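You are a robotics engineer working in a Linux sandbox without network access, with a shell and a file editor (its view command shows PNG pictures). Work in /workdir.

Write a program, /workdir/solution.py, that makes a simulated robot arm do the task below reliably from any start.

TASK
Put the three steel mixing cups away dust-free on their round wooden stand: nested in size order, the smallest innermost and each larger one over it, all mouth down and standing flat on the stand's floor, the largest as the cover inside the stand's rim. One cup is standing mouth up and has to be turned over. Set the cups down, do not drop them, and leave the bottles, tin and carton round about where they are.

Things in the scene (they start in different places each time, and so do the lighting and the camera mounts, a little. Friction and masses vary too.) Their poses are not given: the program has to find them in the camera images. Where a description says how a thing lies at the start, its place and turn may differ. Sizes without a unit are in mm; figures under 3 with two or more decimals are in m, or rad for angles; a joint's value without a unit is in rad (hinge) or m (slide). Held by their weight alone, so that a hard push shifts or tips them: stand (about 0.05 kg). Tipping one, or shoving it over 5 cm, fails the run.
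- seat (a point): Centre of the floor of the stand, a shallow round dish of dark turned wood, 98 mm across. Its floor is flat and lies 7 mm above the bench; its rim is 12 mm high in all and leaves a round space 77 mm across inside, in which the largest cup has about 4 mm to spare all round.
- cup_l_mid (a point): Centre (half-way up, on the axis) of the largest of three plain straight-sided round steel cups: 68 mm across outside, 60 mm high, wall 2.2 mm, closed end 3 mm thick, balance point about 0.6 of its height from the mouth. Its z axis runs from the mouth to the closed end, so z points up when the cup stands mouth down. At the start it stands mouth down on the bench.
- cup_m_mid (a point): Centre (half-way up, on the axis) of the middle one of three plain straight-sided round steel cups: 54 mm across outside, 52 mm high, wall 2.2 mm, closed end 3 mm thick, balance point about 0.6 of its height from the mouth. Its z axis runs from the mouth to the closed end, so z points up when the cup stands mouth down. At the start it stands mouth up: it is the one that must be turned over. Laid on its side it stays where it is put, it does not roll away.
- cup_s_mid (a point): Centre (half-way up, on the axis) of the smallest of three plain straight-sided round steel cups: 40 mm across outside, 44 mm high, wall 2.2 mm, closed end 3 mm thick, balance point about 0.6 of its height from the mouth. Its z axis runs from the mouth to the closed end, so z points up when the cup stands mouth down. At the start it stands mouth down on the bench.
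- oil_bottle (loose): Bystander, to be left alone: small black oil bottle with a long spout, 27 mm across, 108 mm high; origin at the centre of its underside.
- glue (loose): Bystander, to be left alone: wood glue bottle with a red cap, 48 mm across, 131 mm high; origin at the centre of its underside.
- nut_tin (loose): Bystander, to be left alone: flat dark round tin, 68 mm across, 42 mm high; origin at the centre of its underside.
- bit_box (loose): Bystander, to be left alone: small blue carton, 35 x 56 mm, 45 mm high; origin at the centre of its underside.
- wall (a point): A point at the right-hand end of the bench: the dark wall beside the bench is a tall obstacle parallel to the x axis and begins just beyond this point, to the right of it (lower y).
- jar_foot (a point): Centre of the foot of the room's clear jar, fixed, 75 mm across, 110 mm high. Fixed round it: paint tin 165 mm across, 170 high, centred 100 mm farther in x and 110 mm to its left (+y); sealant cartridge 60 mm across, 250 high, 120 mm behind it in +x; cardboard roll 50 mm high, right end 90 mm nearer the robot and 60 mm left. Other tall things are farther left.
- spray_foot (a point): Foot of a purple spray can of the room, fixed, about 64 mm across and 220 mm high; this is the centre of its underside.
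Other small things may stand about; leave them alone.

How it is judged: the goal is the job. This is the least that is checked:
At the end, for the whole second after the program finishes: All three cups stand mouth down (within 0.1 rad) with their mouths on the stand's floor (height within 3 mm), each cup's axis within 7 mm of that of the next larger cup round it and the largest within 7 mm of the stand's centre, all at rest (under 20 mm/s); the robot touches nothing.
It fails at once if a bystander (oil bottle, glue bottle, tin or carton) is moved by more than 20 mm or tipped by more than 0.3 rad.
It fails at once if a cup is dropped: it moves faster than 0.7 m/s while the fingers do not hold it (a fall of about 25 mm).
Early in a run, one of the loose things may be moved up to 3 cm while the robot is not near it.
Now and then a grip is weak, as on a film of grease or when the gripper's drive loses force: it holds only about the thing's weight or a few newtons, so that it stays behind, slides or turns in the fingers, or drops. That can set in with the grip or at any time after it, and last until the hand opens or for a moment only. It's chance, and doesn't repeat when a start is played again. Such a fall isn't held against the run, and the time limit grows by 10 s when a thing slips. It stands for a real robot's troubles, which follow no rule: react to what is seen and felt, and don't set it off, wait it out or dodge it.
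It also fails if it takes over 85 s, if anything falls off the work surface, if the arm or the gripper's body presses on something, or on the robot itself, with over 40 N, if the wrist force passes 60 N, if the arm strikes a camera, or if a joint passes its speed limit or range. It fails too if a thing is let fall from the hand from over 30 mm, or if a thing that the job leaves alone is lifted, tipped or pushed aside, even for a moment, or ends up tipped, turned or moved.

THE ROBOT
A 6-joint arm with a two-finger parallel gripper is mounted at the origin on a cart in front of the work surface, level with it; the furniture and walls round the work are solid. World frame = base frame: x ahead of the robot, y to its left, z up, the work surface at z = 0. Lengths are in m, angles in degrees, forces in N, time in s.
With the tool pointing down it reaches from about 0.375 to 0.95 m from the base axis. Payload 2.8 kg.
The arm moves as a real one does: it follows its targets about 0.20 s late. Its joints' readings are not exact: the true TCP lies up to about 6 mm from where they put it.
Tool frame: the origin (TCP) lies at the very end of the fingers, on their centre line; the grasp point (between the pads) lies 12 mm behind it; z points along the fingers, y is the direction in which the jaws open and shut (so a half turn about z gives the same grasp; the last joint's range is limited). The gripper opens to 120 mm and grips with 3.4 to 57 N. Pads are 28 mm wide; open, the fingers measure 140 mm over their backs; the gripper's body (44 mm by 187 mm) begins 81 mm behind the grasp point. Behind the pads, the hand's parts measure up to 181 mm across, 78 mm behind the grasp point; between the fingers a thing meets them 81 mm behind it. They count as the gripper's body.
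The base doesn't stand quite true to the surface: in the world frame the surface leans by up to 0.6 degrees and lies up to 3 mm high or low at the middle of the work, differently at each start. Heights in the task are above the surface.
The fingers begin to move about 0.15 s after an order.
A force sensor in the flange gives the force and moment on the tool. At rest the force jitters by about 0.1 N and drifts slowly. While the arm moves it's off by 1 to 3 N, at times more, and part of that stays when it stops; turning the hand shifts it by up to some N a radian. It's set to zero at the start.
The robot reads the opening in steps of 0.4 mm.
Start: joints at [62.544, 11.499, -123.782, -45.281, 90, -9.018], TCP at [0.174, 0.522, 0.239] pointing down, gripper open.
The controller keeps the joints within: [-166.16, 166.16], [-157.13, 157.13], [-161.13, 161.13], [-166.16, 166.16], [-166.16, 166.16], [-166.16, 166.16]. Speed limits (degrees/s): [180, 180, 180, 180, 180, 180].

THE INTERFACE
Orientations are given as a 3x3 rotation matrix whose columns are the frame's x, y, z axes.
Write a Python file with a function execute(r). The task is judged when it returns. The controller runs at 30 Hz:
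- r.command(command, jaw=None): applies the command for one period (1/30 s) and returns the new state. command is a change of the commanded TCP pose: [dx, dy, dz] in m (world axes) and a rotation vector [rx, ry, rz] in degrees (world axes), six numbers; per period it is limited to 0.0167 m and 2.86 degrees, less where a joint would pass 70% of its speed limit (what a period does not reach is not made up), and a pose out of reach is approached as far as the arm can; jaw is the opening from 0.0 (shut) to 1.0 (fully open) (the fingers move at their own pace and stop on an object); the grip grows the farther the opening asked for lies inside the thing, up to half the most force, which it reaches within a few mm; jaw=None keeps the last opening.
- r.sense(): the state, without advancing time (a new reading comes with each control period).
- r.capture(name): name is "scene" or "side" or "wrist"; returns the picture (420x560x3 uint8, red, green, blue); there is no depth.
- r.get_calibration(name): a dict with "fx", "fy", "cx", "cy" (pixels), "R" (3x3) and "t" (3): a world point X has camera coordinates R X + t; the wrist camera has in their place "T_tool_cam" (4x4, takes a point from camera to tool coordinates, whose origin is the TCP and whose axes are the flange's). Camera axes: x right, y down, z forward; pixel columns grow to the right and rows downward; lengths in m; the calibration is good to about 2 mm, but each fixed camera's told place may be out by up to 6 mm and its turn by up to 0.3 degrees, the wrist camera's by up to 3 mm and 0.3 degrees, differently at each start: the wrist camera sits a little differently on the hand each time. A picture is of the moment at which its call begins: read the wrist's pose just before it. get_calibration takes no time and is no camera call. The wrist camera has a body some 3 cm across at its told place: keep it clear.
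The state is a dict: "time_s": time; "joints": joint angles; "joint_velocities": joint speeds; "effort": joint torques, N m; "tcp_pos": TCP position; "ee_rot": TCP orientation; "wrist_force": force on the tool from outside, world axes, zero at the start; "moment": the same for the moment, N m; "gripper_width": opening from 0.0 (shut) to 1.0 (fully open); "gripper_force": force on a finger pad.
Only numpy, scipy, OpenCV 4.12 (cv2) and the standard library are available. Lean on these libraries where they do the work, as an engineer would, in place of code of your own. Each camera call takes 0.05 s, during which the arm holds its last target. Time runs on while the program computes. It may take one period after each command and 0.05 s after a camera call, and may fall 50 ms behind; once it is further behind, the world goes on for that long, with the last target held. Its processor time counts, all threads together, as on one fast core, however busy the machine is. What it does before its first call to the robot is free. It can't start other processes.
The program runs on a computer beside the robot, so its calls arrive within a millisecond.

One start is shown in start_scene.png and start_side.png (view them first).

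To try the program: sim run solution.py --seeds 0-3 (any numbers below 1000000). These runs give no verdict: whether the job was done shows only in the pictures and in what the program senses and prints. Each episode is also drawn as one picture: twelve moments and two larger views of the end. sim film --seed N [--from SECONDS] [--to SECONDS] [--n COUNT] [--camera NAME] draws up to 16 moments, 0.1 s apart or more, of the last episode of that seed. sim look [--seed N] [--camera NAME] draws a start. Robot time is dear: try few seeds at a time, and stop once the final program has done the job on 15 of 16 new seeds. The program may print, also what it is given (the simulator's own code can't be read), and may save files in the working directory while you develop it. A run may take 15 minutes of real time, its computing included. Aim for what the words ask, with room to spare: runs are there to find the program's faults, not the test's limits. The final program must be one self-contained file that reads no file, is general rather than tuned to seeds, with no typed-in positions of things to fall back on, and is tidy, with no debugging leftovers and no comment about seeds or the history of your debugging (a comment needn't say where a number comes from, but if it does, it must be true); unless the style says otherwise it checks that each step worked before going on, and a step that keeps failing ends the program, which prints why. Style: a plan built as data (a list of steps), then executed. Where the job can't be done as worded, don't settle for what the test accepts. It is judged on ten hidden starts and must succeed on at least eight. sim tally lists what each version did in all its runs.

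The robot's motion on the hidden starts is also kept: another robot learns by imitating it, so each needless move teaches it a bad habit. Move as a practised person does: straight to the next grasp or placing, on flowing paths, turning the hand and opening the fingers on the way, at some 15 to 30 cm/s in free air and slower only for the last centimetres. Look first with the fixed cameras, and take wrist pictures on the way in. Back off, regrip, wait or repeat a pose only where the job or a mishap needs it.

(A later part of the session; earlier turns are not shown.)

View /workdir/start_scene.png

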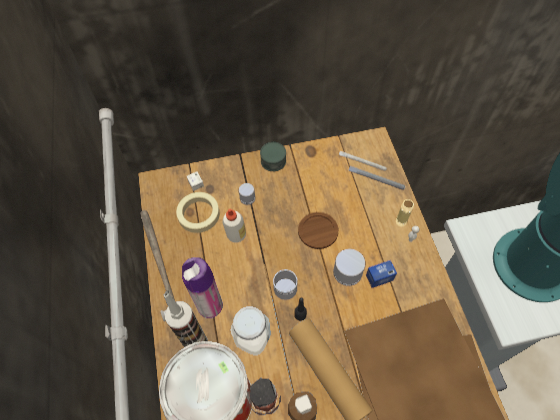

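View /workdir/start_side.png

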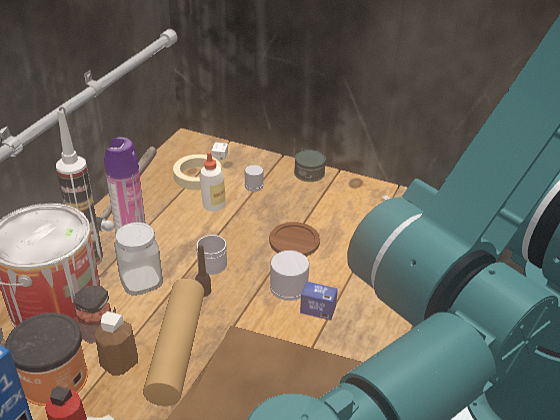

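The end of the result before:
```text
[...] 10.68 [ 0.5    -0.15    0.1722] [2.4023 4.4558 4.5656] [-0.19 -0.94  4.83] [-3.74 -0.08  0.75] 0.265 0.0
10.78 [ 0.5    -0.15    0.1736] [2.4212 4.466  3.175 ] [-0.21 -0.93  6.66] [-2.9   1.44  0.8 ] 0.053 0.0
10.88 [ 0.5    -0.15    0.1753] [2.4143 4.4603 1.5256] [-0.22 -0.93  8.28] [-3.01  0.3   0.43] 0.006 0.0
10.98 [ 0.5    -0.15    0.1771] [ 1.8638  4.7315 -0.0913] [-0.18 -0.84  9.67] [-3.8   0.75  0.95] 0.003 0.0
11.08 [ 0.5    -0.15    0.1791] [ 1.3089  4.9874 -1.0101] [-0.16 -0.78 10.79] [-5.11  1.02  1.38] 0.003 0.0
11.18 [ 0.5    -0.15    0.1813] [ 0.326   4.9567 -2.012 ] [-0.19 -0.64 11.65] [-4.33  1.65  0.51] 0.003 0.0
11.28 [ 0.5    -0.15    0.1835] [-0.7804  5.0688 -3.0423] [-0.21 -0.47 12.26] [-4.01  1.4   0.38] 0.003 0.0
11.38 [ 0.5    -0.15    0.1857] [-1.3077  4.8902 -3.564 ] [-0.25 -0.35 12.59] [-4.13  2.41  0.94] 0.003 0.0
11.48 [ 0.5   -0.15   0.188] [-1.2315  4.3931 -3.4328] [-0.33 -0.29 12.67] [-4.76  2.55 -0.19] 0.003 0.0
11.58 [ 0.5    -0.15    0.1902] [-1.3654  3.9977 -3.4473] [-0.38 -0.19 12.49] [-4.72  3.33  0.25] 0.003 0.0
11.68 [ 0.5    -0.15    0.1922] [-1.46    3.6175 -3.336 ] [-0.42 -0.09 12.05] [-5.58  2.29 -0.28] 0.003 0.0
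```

```bash
cd /workdir; cat > w.py <<'E'
import pickle,cv2,numpy as np
log,D=pickle.load(open('data/k.pkl','rb'))
def cam(d,n):
    c=d[n+'_cal']
    if n!='wrist': return c,c['R'],c['t']
    T=np.eye(4);T[:3,:3]=d['s']['ee_rot'];T[:3,3]=d['s']['tcp_pos'];T=np.linalg.inv(T@c['T_tool_cam']);return c,T[:3,:3],T[:3,3]
def warp(d,n,P):
    c,R,t=cam(d,n);P=P@R.T+t
    u=(P[...,0]/P[...,2]*c['fx']+c['cx']).astype('f4'); v=(P[...,1]/P[...,2]*c['fy']+c['cy']).astype('f4')
    g=cv2.remap(d[n].mean(2).astype('f4'),u,v,cv2.INTER_LINEAR,borderMode=cv2.BORDER_REPLICATE)
    return cv2.GaussianBlur(g,(0,0),2)-cv2.GaussianBlur(g,(0,0),10)
X,Z=np.meshgrid(np.arange(.3,.75,.002),np.arange(.08,.22,.002))
for y in np.arange(-.46,-.62,-.01):
    P=np.stack([X,X*0+y,Z],-1);a,b,c=warp(D[0],'scene',P),warp(D[6],'wrist',P),warp(D[0],'side',P)
    print(round(y,3),np.corrcoef([a.ravel(),b.ravel(),c.ravel()])[[0,0,1],[1,2,2]].round(2))
z=lambda im:cv2.resize(im[...,::-1],(800,600),interpolation=cv2.INTER_NEAREST)
cv2.imwrite('m1.png',np.vstack([np.hstack([z(D[0]['scene'][120:300,150:390]),z(D[0]['side'][140:320,130:370])]),np.hstack([z(D[5]['wrist'][40:220,50:290]),z(D[6]['wrist'][170:350,70:310])])]))
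E
python3 w.py
```

View /workdir/m1.png

```text
-0.46 [-0.02 -0.18  0.49]
-0.47 [ 0.04 -0.14  0.58]
-0.48 [0.17 0.04 0.64]
-0.49 [0.29 0.31 0.68]
-0.5 [0.35 0.59 0.67]
-0.51 [0.33 0.67 0.56]
-0.52 [0.3  0.59 0.43]
-0.53 [0.3  0.38 0.32]
-0.54 [0.29 0.14 0.24]
-0.55 [ 0.25 -0.06  0.17]
-0.56 [ 0.19 -0.19  0.11]
-0.57 [ 0.14 -0.23  0.07]
-0.58 [ 0.07 -0.2   0.04]
-0.59 [-0.02 -0.17  0.03]
-0.6 [-0.1  -0.15  0.01]
-0.61 [-0.14 -0.13  0.  ]
```

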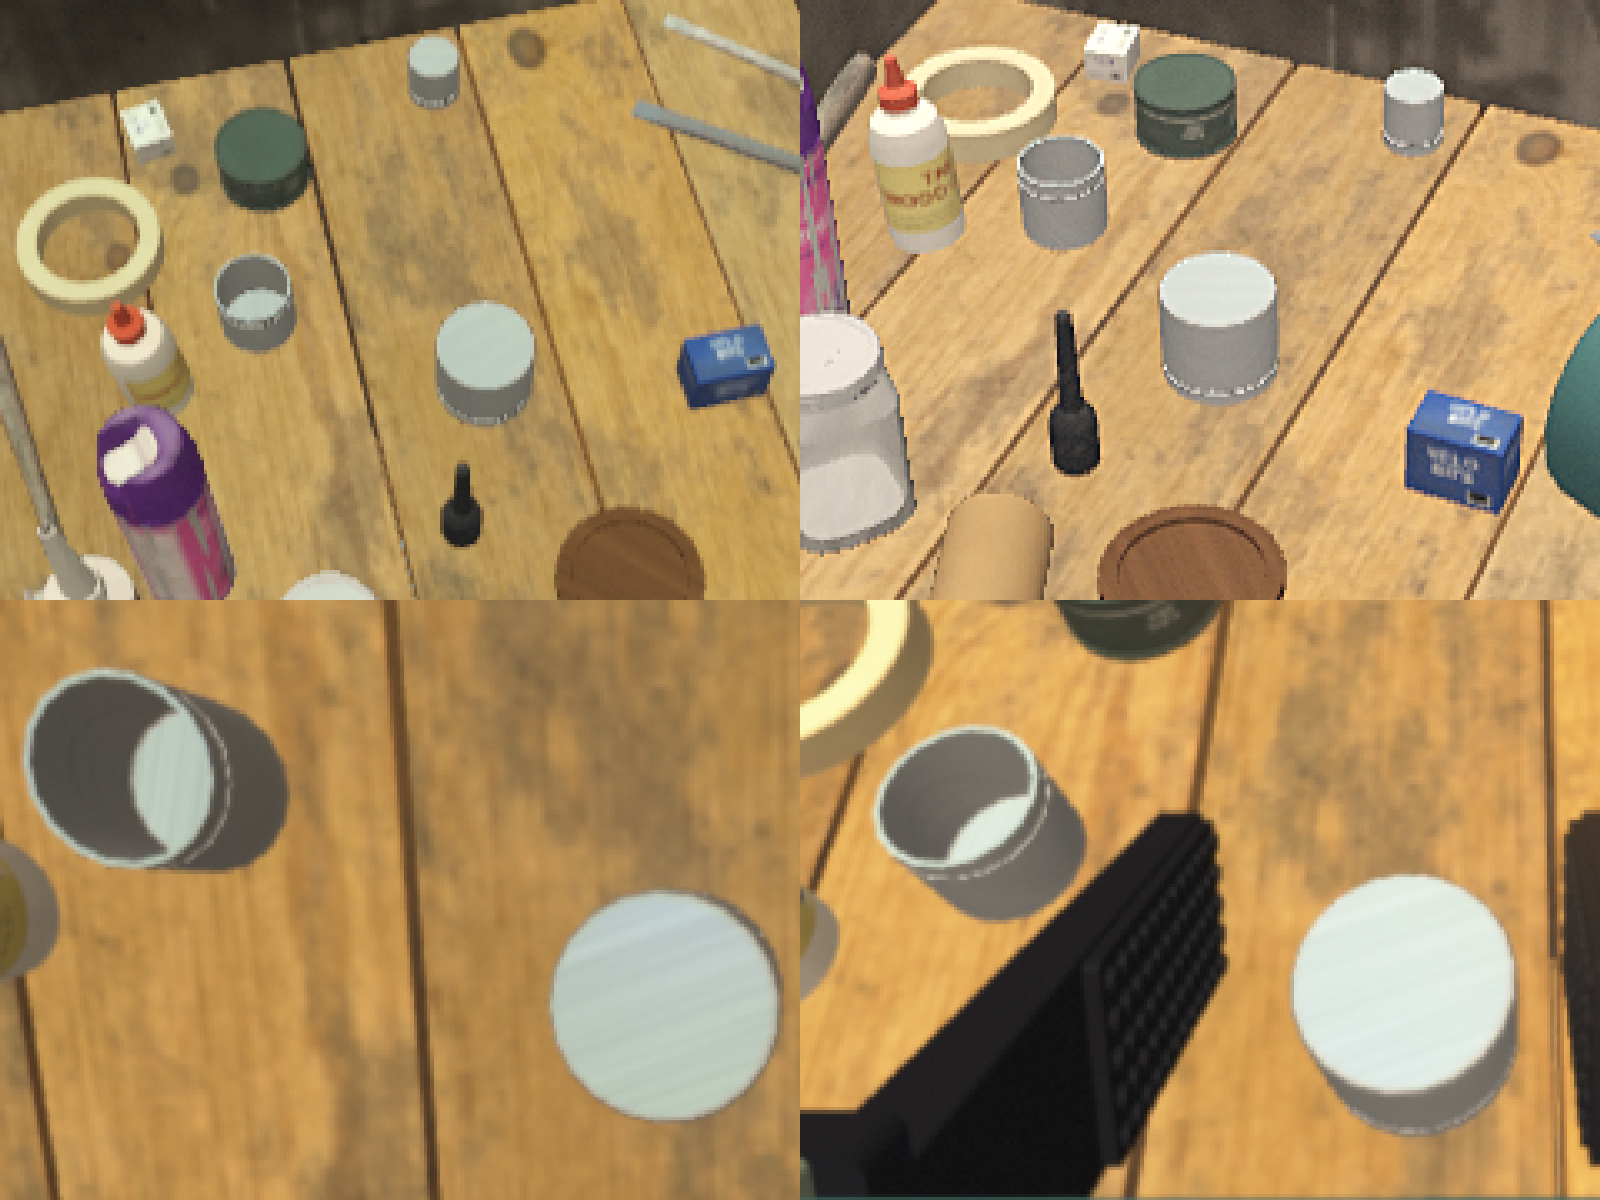

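```bash
cd /workdir; cat > c.py <<'E'
import pickle,glob,cv2,numpy as np,time
fs=sorted(glob.glob('data/p*.pkl'))
D=[pickle.load(open(f,'rb')) for f in fs]
def ramp(x,a,b): return np.clip((x-a)/(b-a),0,1)
def cls(im):
    r,g,b=cv2.split(im.astype('f4')); v=(r+g+b)/3+1
    warm=(r-b)/v; green=(g-(r+b)/2)/v
    o={}
    o['steel']=ramp(abs(warm),.36,.2)*ramp(v,62,85)*ramp(abs(green),.2,.12)
    o['stand']=ramp(warm,.3,.45)*ramp(g,125,100)*ramp(v,40,55)*ramp(green,-.35,-.25)
    o['black']=ramp(v,95,70)
    o['tin']=ramp((g-r)/v,-.08,.02)*ramp(v,125,100)*ramp((g-b)/v,-.05,.03)
    o['blue']=ramp(warm,-.1,-.3)*ramp((b-g)/v,.1,.25)*ramp((g-r)/v,-.1,0)
    o['red']=ramp((r-g)/v,.55,.8)*ramp(r,140,170)*ramp(green,-.5,-.4)
    o['purple']=ramp(green,-.25,-.4)*ramp(warm,.3,.1)
    return o
col=dict(steel=(255,255,255),stand=(0,100,200),black=(70,70,70),tin=(0,255,0),blue=(255,0,0),red=(0,0,255),purple=(255,0,255))
def show(im):
    o=cls(im);out=np.zeros(im.shape)
    for k in ('black','stand','steel','tin','blue','red','purple'):
        a=o[k][...,None];out=out*(1-a)+a*col[k]
    return out.astype('u1')
def mont(ims,c):
    return np.vstack([np.hstack(ims[i:i+c]) for i in range(0,len(ims),c)])
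cv2.imwrite('m1.png',mont([cv2.resize(show(d['scene'])[100:380,130:450],None,fx=1.5,fy=1.5) for d in D],4))
cv2.imwrite('m2.png',mont([cv2.resize(show(d['side'])[110:370,100:420],None,fx=1.5,fy=1.5) for d in D],4))
t=time.time();cls(D[0]['scene']);print(time.time()-t)
for d in D: print([np.median(d[n][180:300,220:340].reshape(-1,3),0) for n in('scene','side')])
E
python3 c.py
```

View /workdir/m1.png

View /workdir/m2.png

```text
0.013576269149780273
[array([187.5, 146. ,  95. ]), array([203., 162., 116.])]
[array([183., 150.,  90.]), array([213., 172., 118.])]
[array([180., 139.,  88.]), array([205., 163., 115.])]
[array([174., 143., 104.]), array([196., 164., 129.])]
[array([176., 144., 103.]), array([211., 178., 140.])]
[array([181., 143.,  92.]), array([198., 161., 114.])]
[array([179., 145., 102.]), array([182., 150., 115.])]
[array([178., 143., 100.]), array([211., 177., 139.])]
[array([177., 143., 102.]), array([207., 175., 137.])]
[array([174., 145.,  98.]), array([202., 170., 123.])]
[array([176., 139.,  87.]), array([206., 164., 117.])]
[array([175., 141.,  99.]), array([196., 162., 126.])]
[array([182., 142.,  90.]), array([185., 148., 105.])]
[array([176., 142.,  99.]), array([199., 165., 122.])]
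[array([179., 144.,  93.]), array([199., 157., 110.])]
[array([177., 145., 103.]), array([207., 173., 134.])]
```

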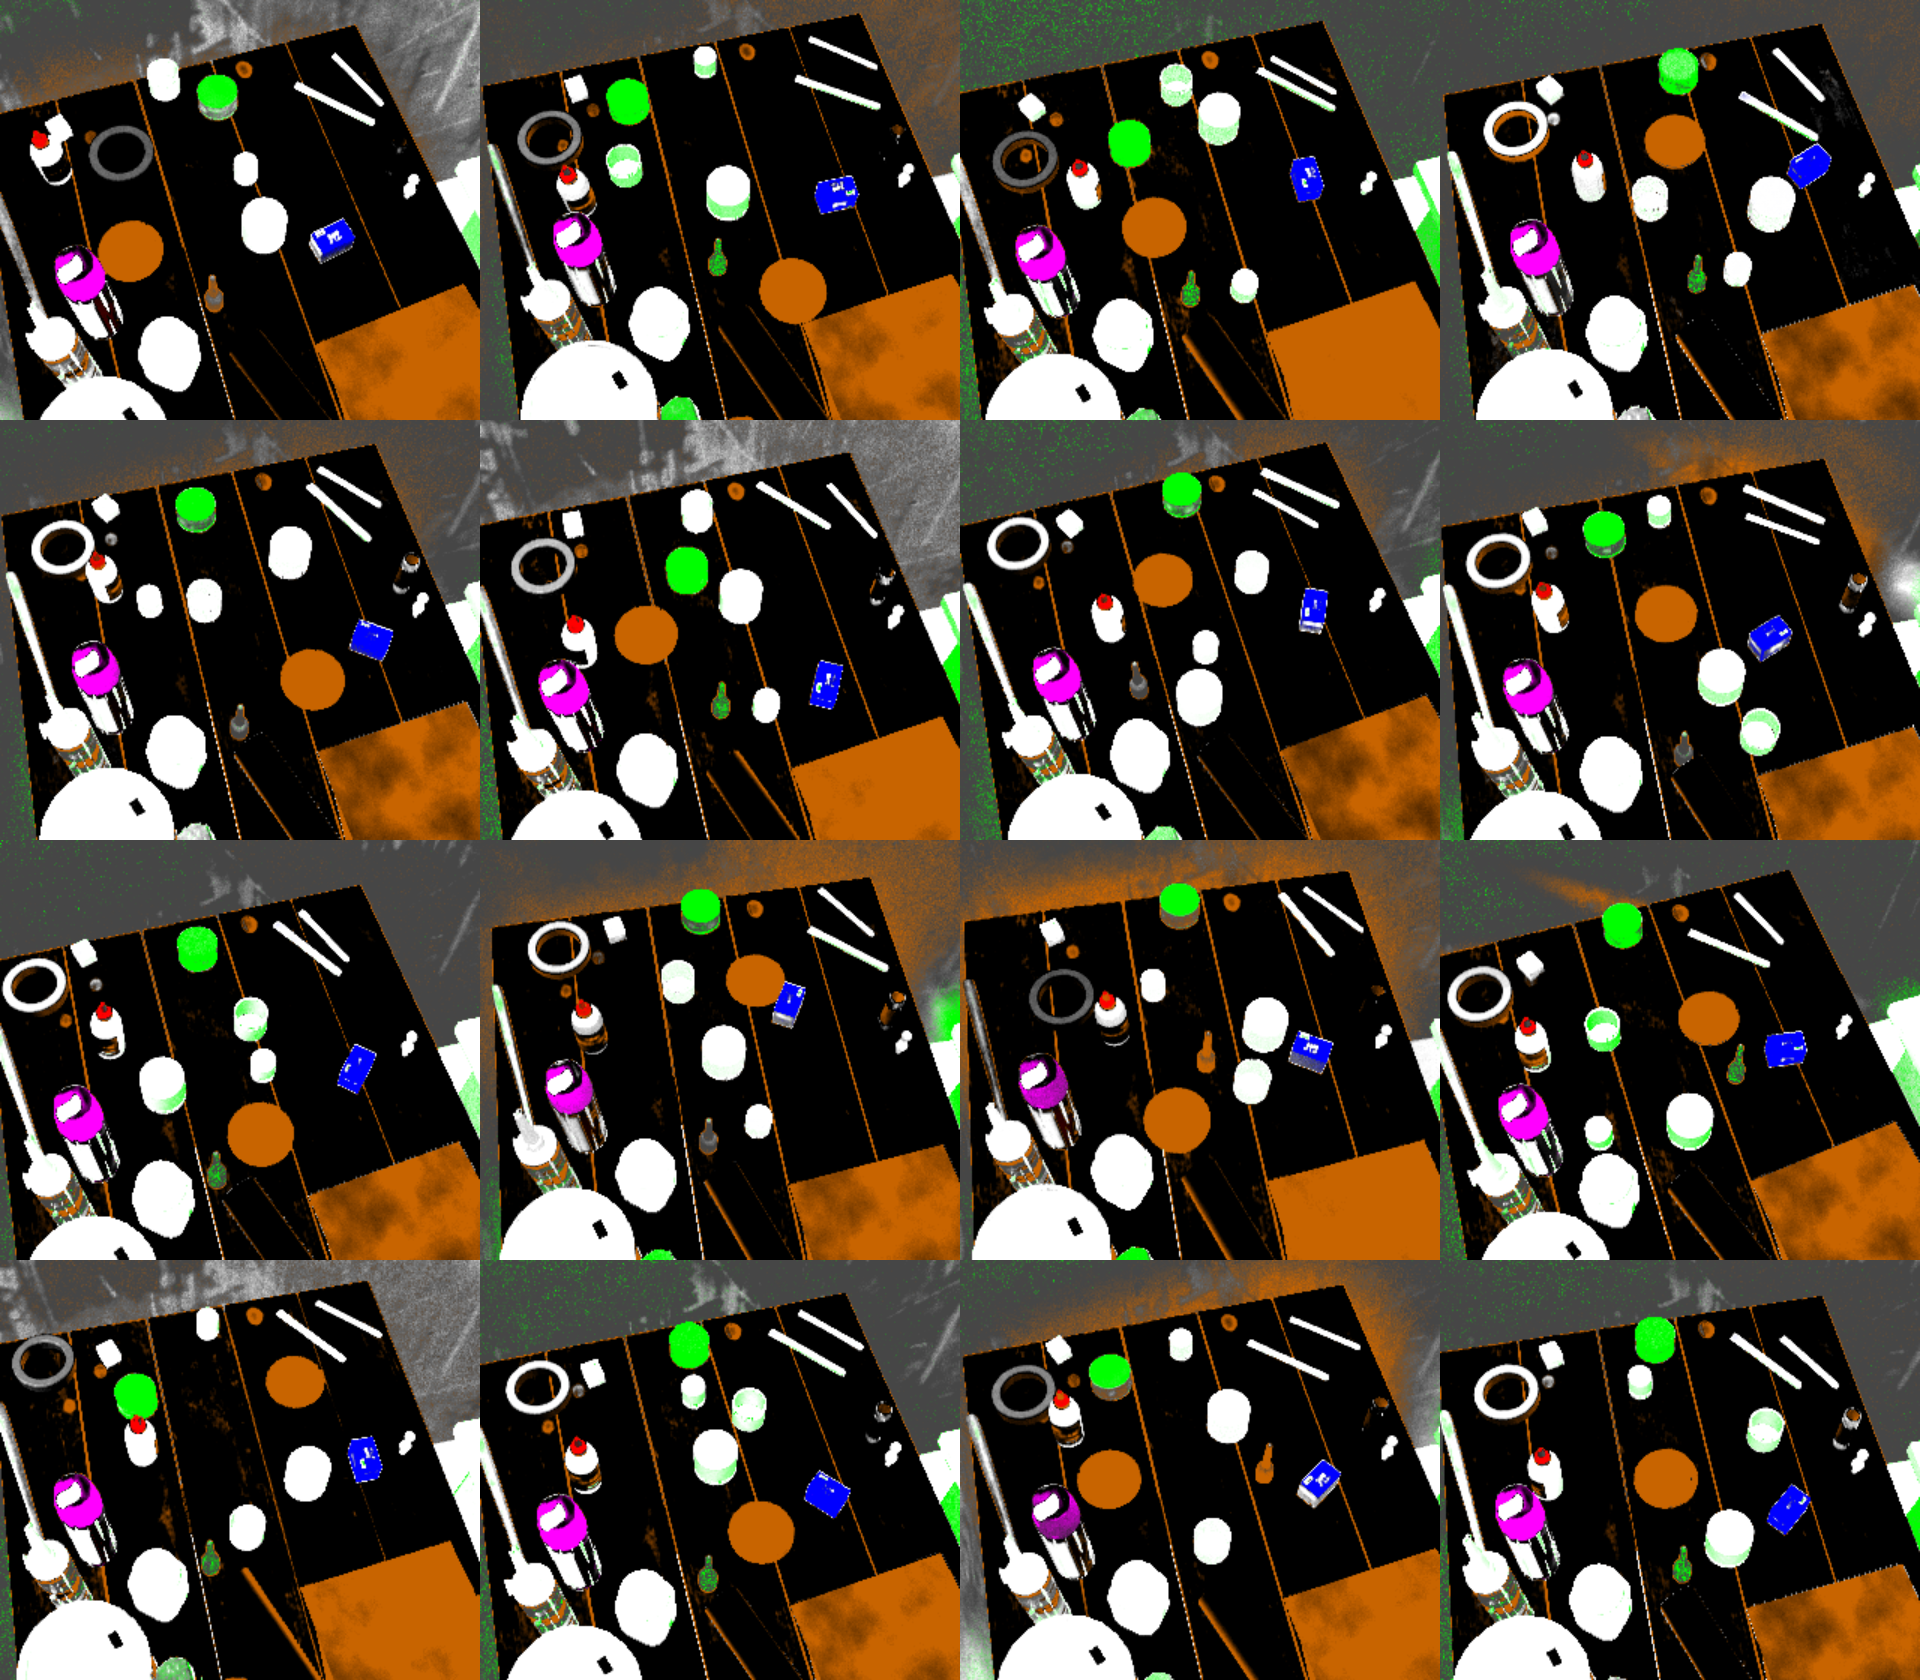

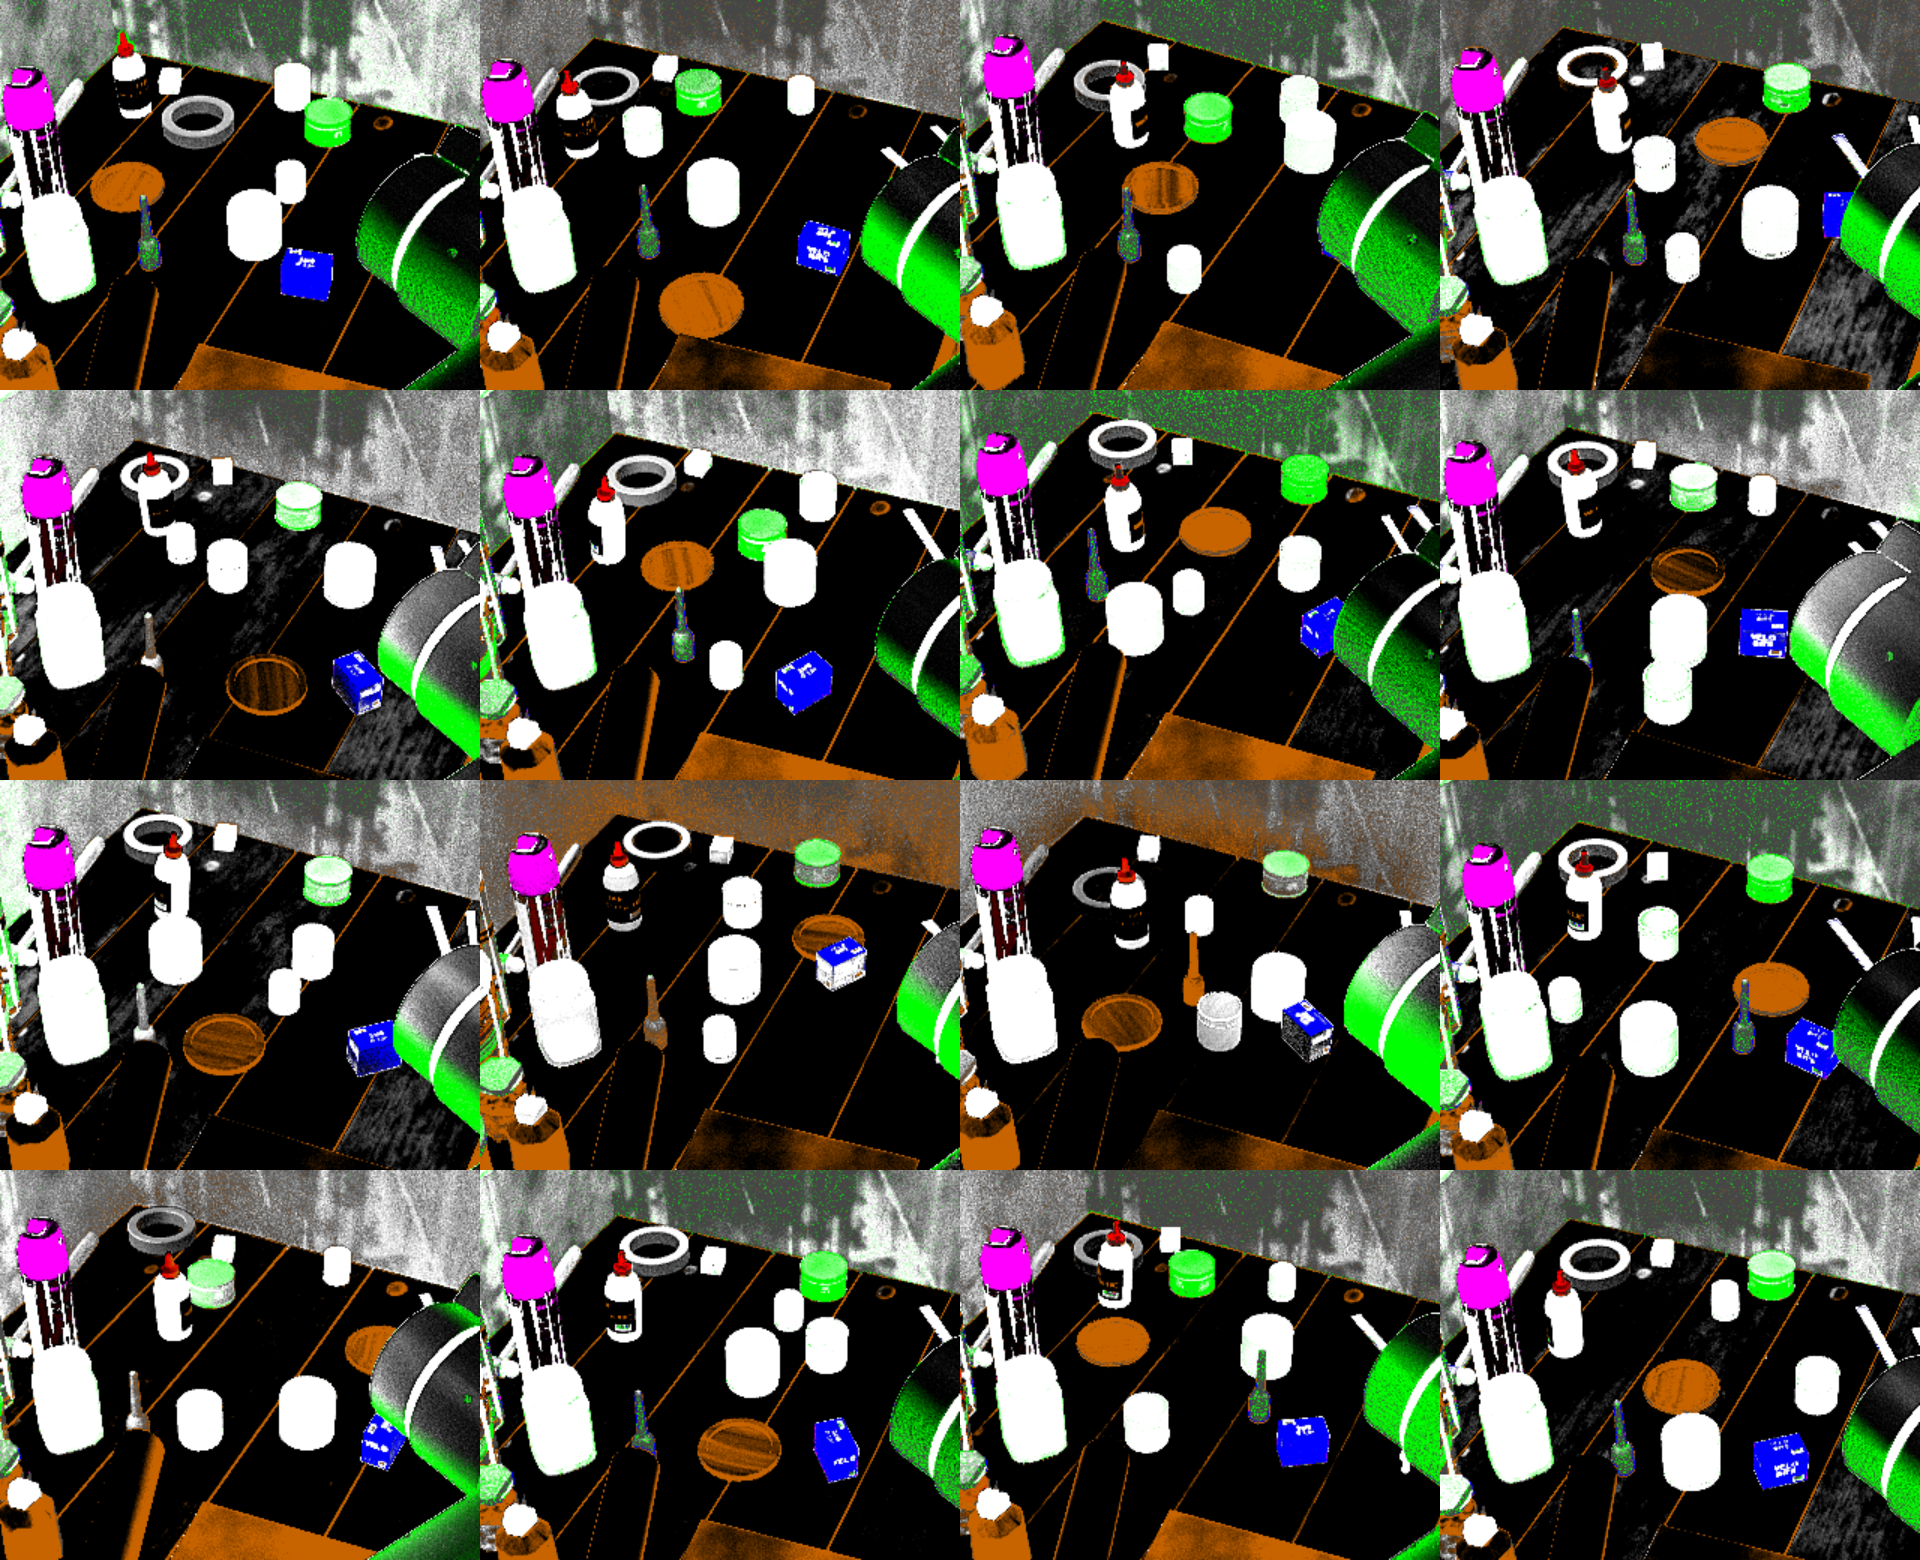

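```bash
cd /workdir; cat > dyn.py <<'E'
import pickle,numpy as np,cv2
from scipy.optimize import least_squares
from scipy.signal import lfilter
np.set_printoptions(precision=3,suppress=True,linewidth=170)
log,D=pickle.load(open('data/k.pkl','rb'))
d1,a2,a3,d4,d5,d6=0.3299,0.4193,0.369,0.0862,0.1999,0.2401
def ik(p,R):
    z=R[:,:,2];w=p-d6*z
    q1=np.arctan2(w[:,1],w[:,0])-np.arcsin(d4/np.hypot(w[:,0],w[:,1]))
    er=np.stack([np.cos(q1),np.sin(q1),0*q1],1);et=np.stack([-er[:,1],er[:,0],0*q1],1)
    q5=np.arccos(-(z*et).sum(1));t4=np.arctan2(-z[:,2],(z*er).sum(1))
    u=np.sin(t4)[:,None]*er+np.cos(t4)[:,None]*[0,0,1]
    q6=-np.arctan2((R[:,:,1]*u).sum(1),(R[:,:,0]*u).sum(1))
    c=w-d5*u;x=(c*er).sum(1);y=c[:,2]-d1
    q3=-np.arccos((x*x+y*y-a2**2-a3**2)/(2*a2*a3));q2=np.arctan2(x,y)-np.arctan2(a3*np.sin(-q3),a2+a3*np.cos(q3))
    return np.degrees(np.stack([q1,q2,q3,t4-q2+q3,q5,q6],1))
Q=np.array([l[2]['joints'] for l in log]);P=np.array([l[2]['tcp_pos'] for l in log]);R=np.array([l[2]['ee_rot'] for l in log]);T=np.array([l[2]['time_s'] for l in log])
print(abs(ik(P,R)-Q).max(0))
Pc=np.array([l[0] for l in log]);Rc=np.array([l[1] for l in log])
from scipy.spatial.transform import Rotation as Ro
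dP=P[-1]-Pc[-1];print(dP)
yaw=np.radians(62.544+9.018);R0=Ro.from_euler('z',yaw).as_matrix()@np.diag([1,-1,-1.])
Qc=ik(Pc+np.array([.174,.522,.239])-Pc[0],Rc@Rc[0].T@R0)
print(Qc[0]); 
im=np.full((1200,1800,3),255,'u1')
for j in range(6):
    def model(x):
        a=np.exp(-1/30/x[1]);y=lfilter([1-a],[1,-a],Qc[:,j]-Qc[0,j])+Qc[0,j]
        i=np.arange(len(y));return np.interp(i-x[0]*30,i,y)
    f=least_squares(lambda x:model(x)-Q[:,j],[.08,.1],loss='soft_l1',f_scale=.1);print(j,f.x,np.std(f.fun))
    e=Q[:,j]-model([.08,.1]);v=np.gradient(Qc[:,j])*30
    cv2.line(im,(0,100+200*j),(1800,100+200*j),(180,180,180))
    for y,c in((e*120,(0,0,255)),(v*2,(255,0,0))):
        cv2.polylines(im,[np.c_[np.arange(len(y))*2.3,100+200*j-y].astype('i4')],False,c)
cv2.imwrite('m1.png',im)
E
python3 dyn.py
```

View /workdir/m1.png

```text
[0.007 0.013 0.019 0.022 0.002 0.01 ]
[0.002 0.005 0.007]
[  62.552   11.475 -123.7    -45.175   90.      -9.01 ]
0 [0.109 0.103] 0.1915409694351262
1 [0.121 0.097] 0.2159762735319087
2 [0.094 0.142] 0.22949077873206994
3 [0.098 0.117] 0.22275803651553924
4 [0.084 0.133] 0.10918062211990685
5 [0.096 0.115] 0.07549662086920554
```

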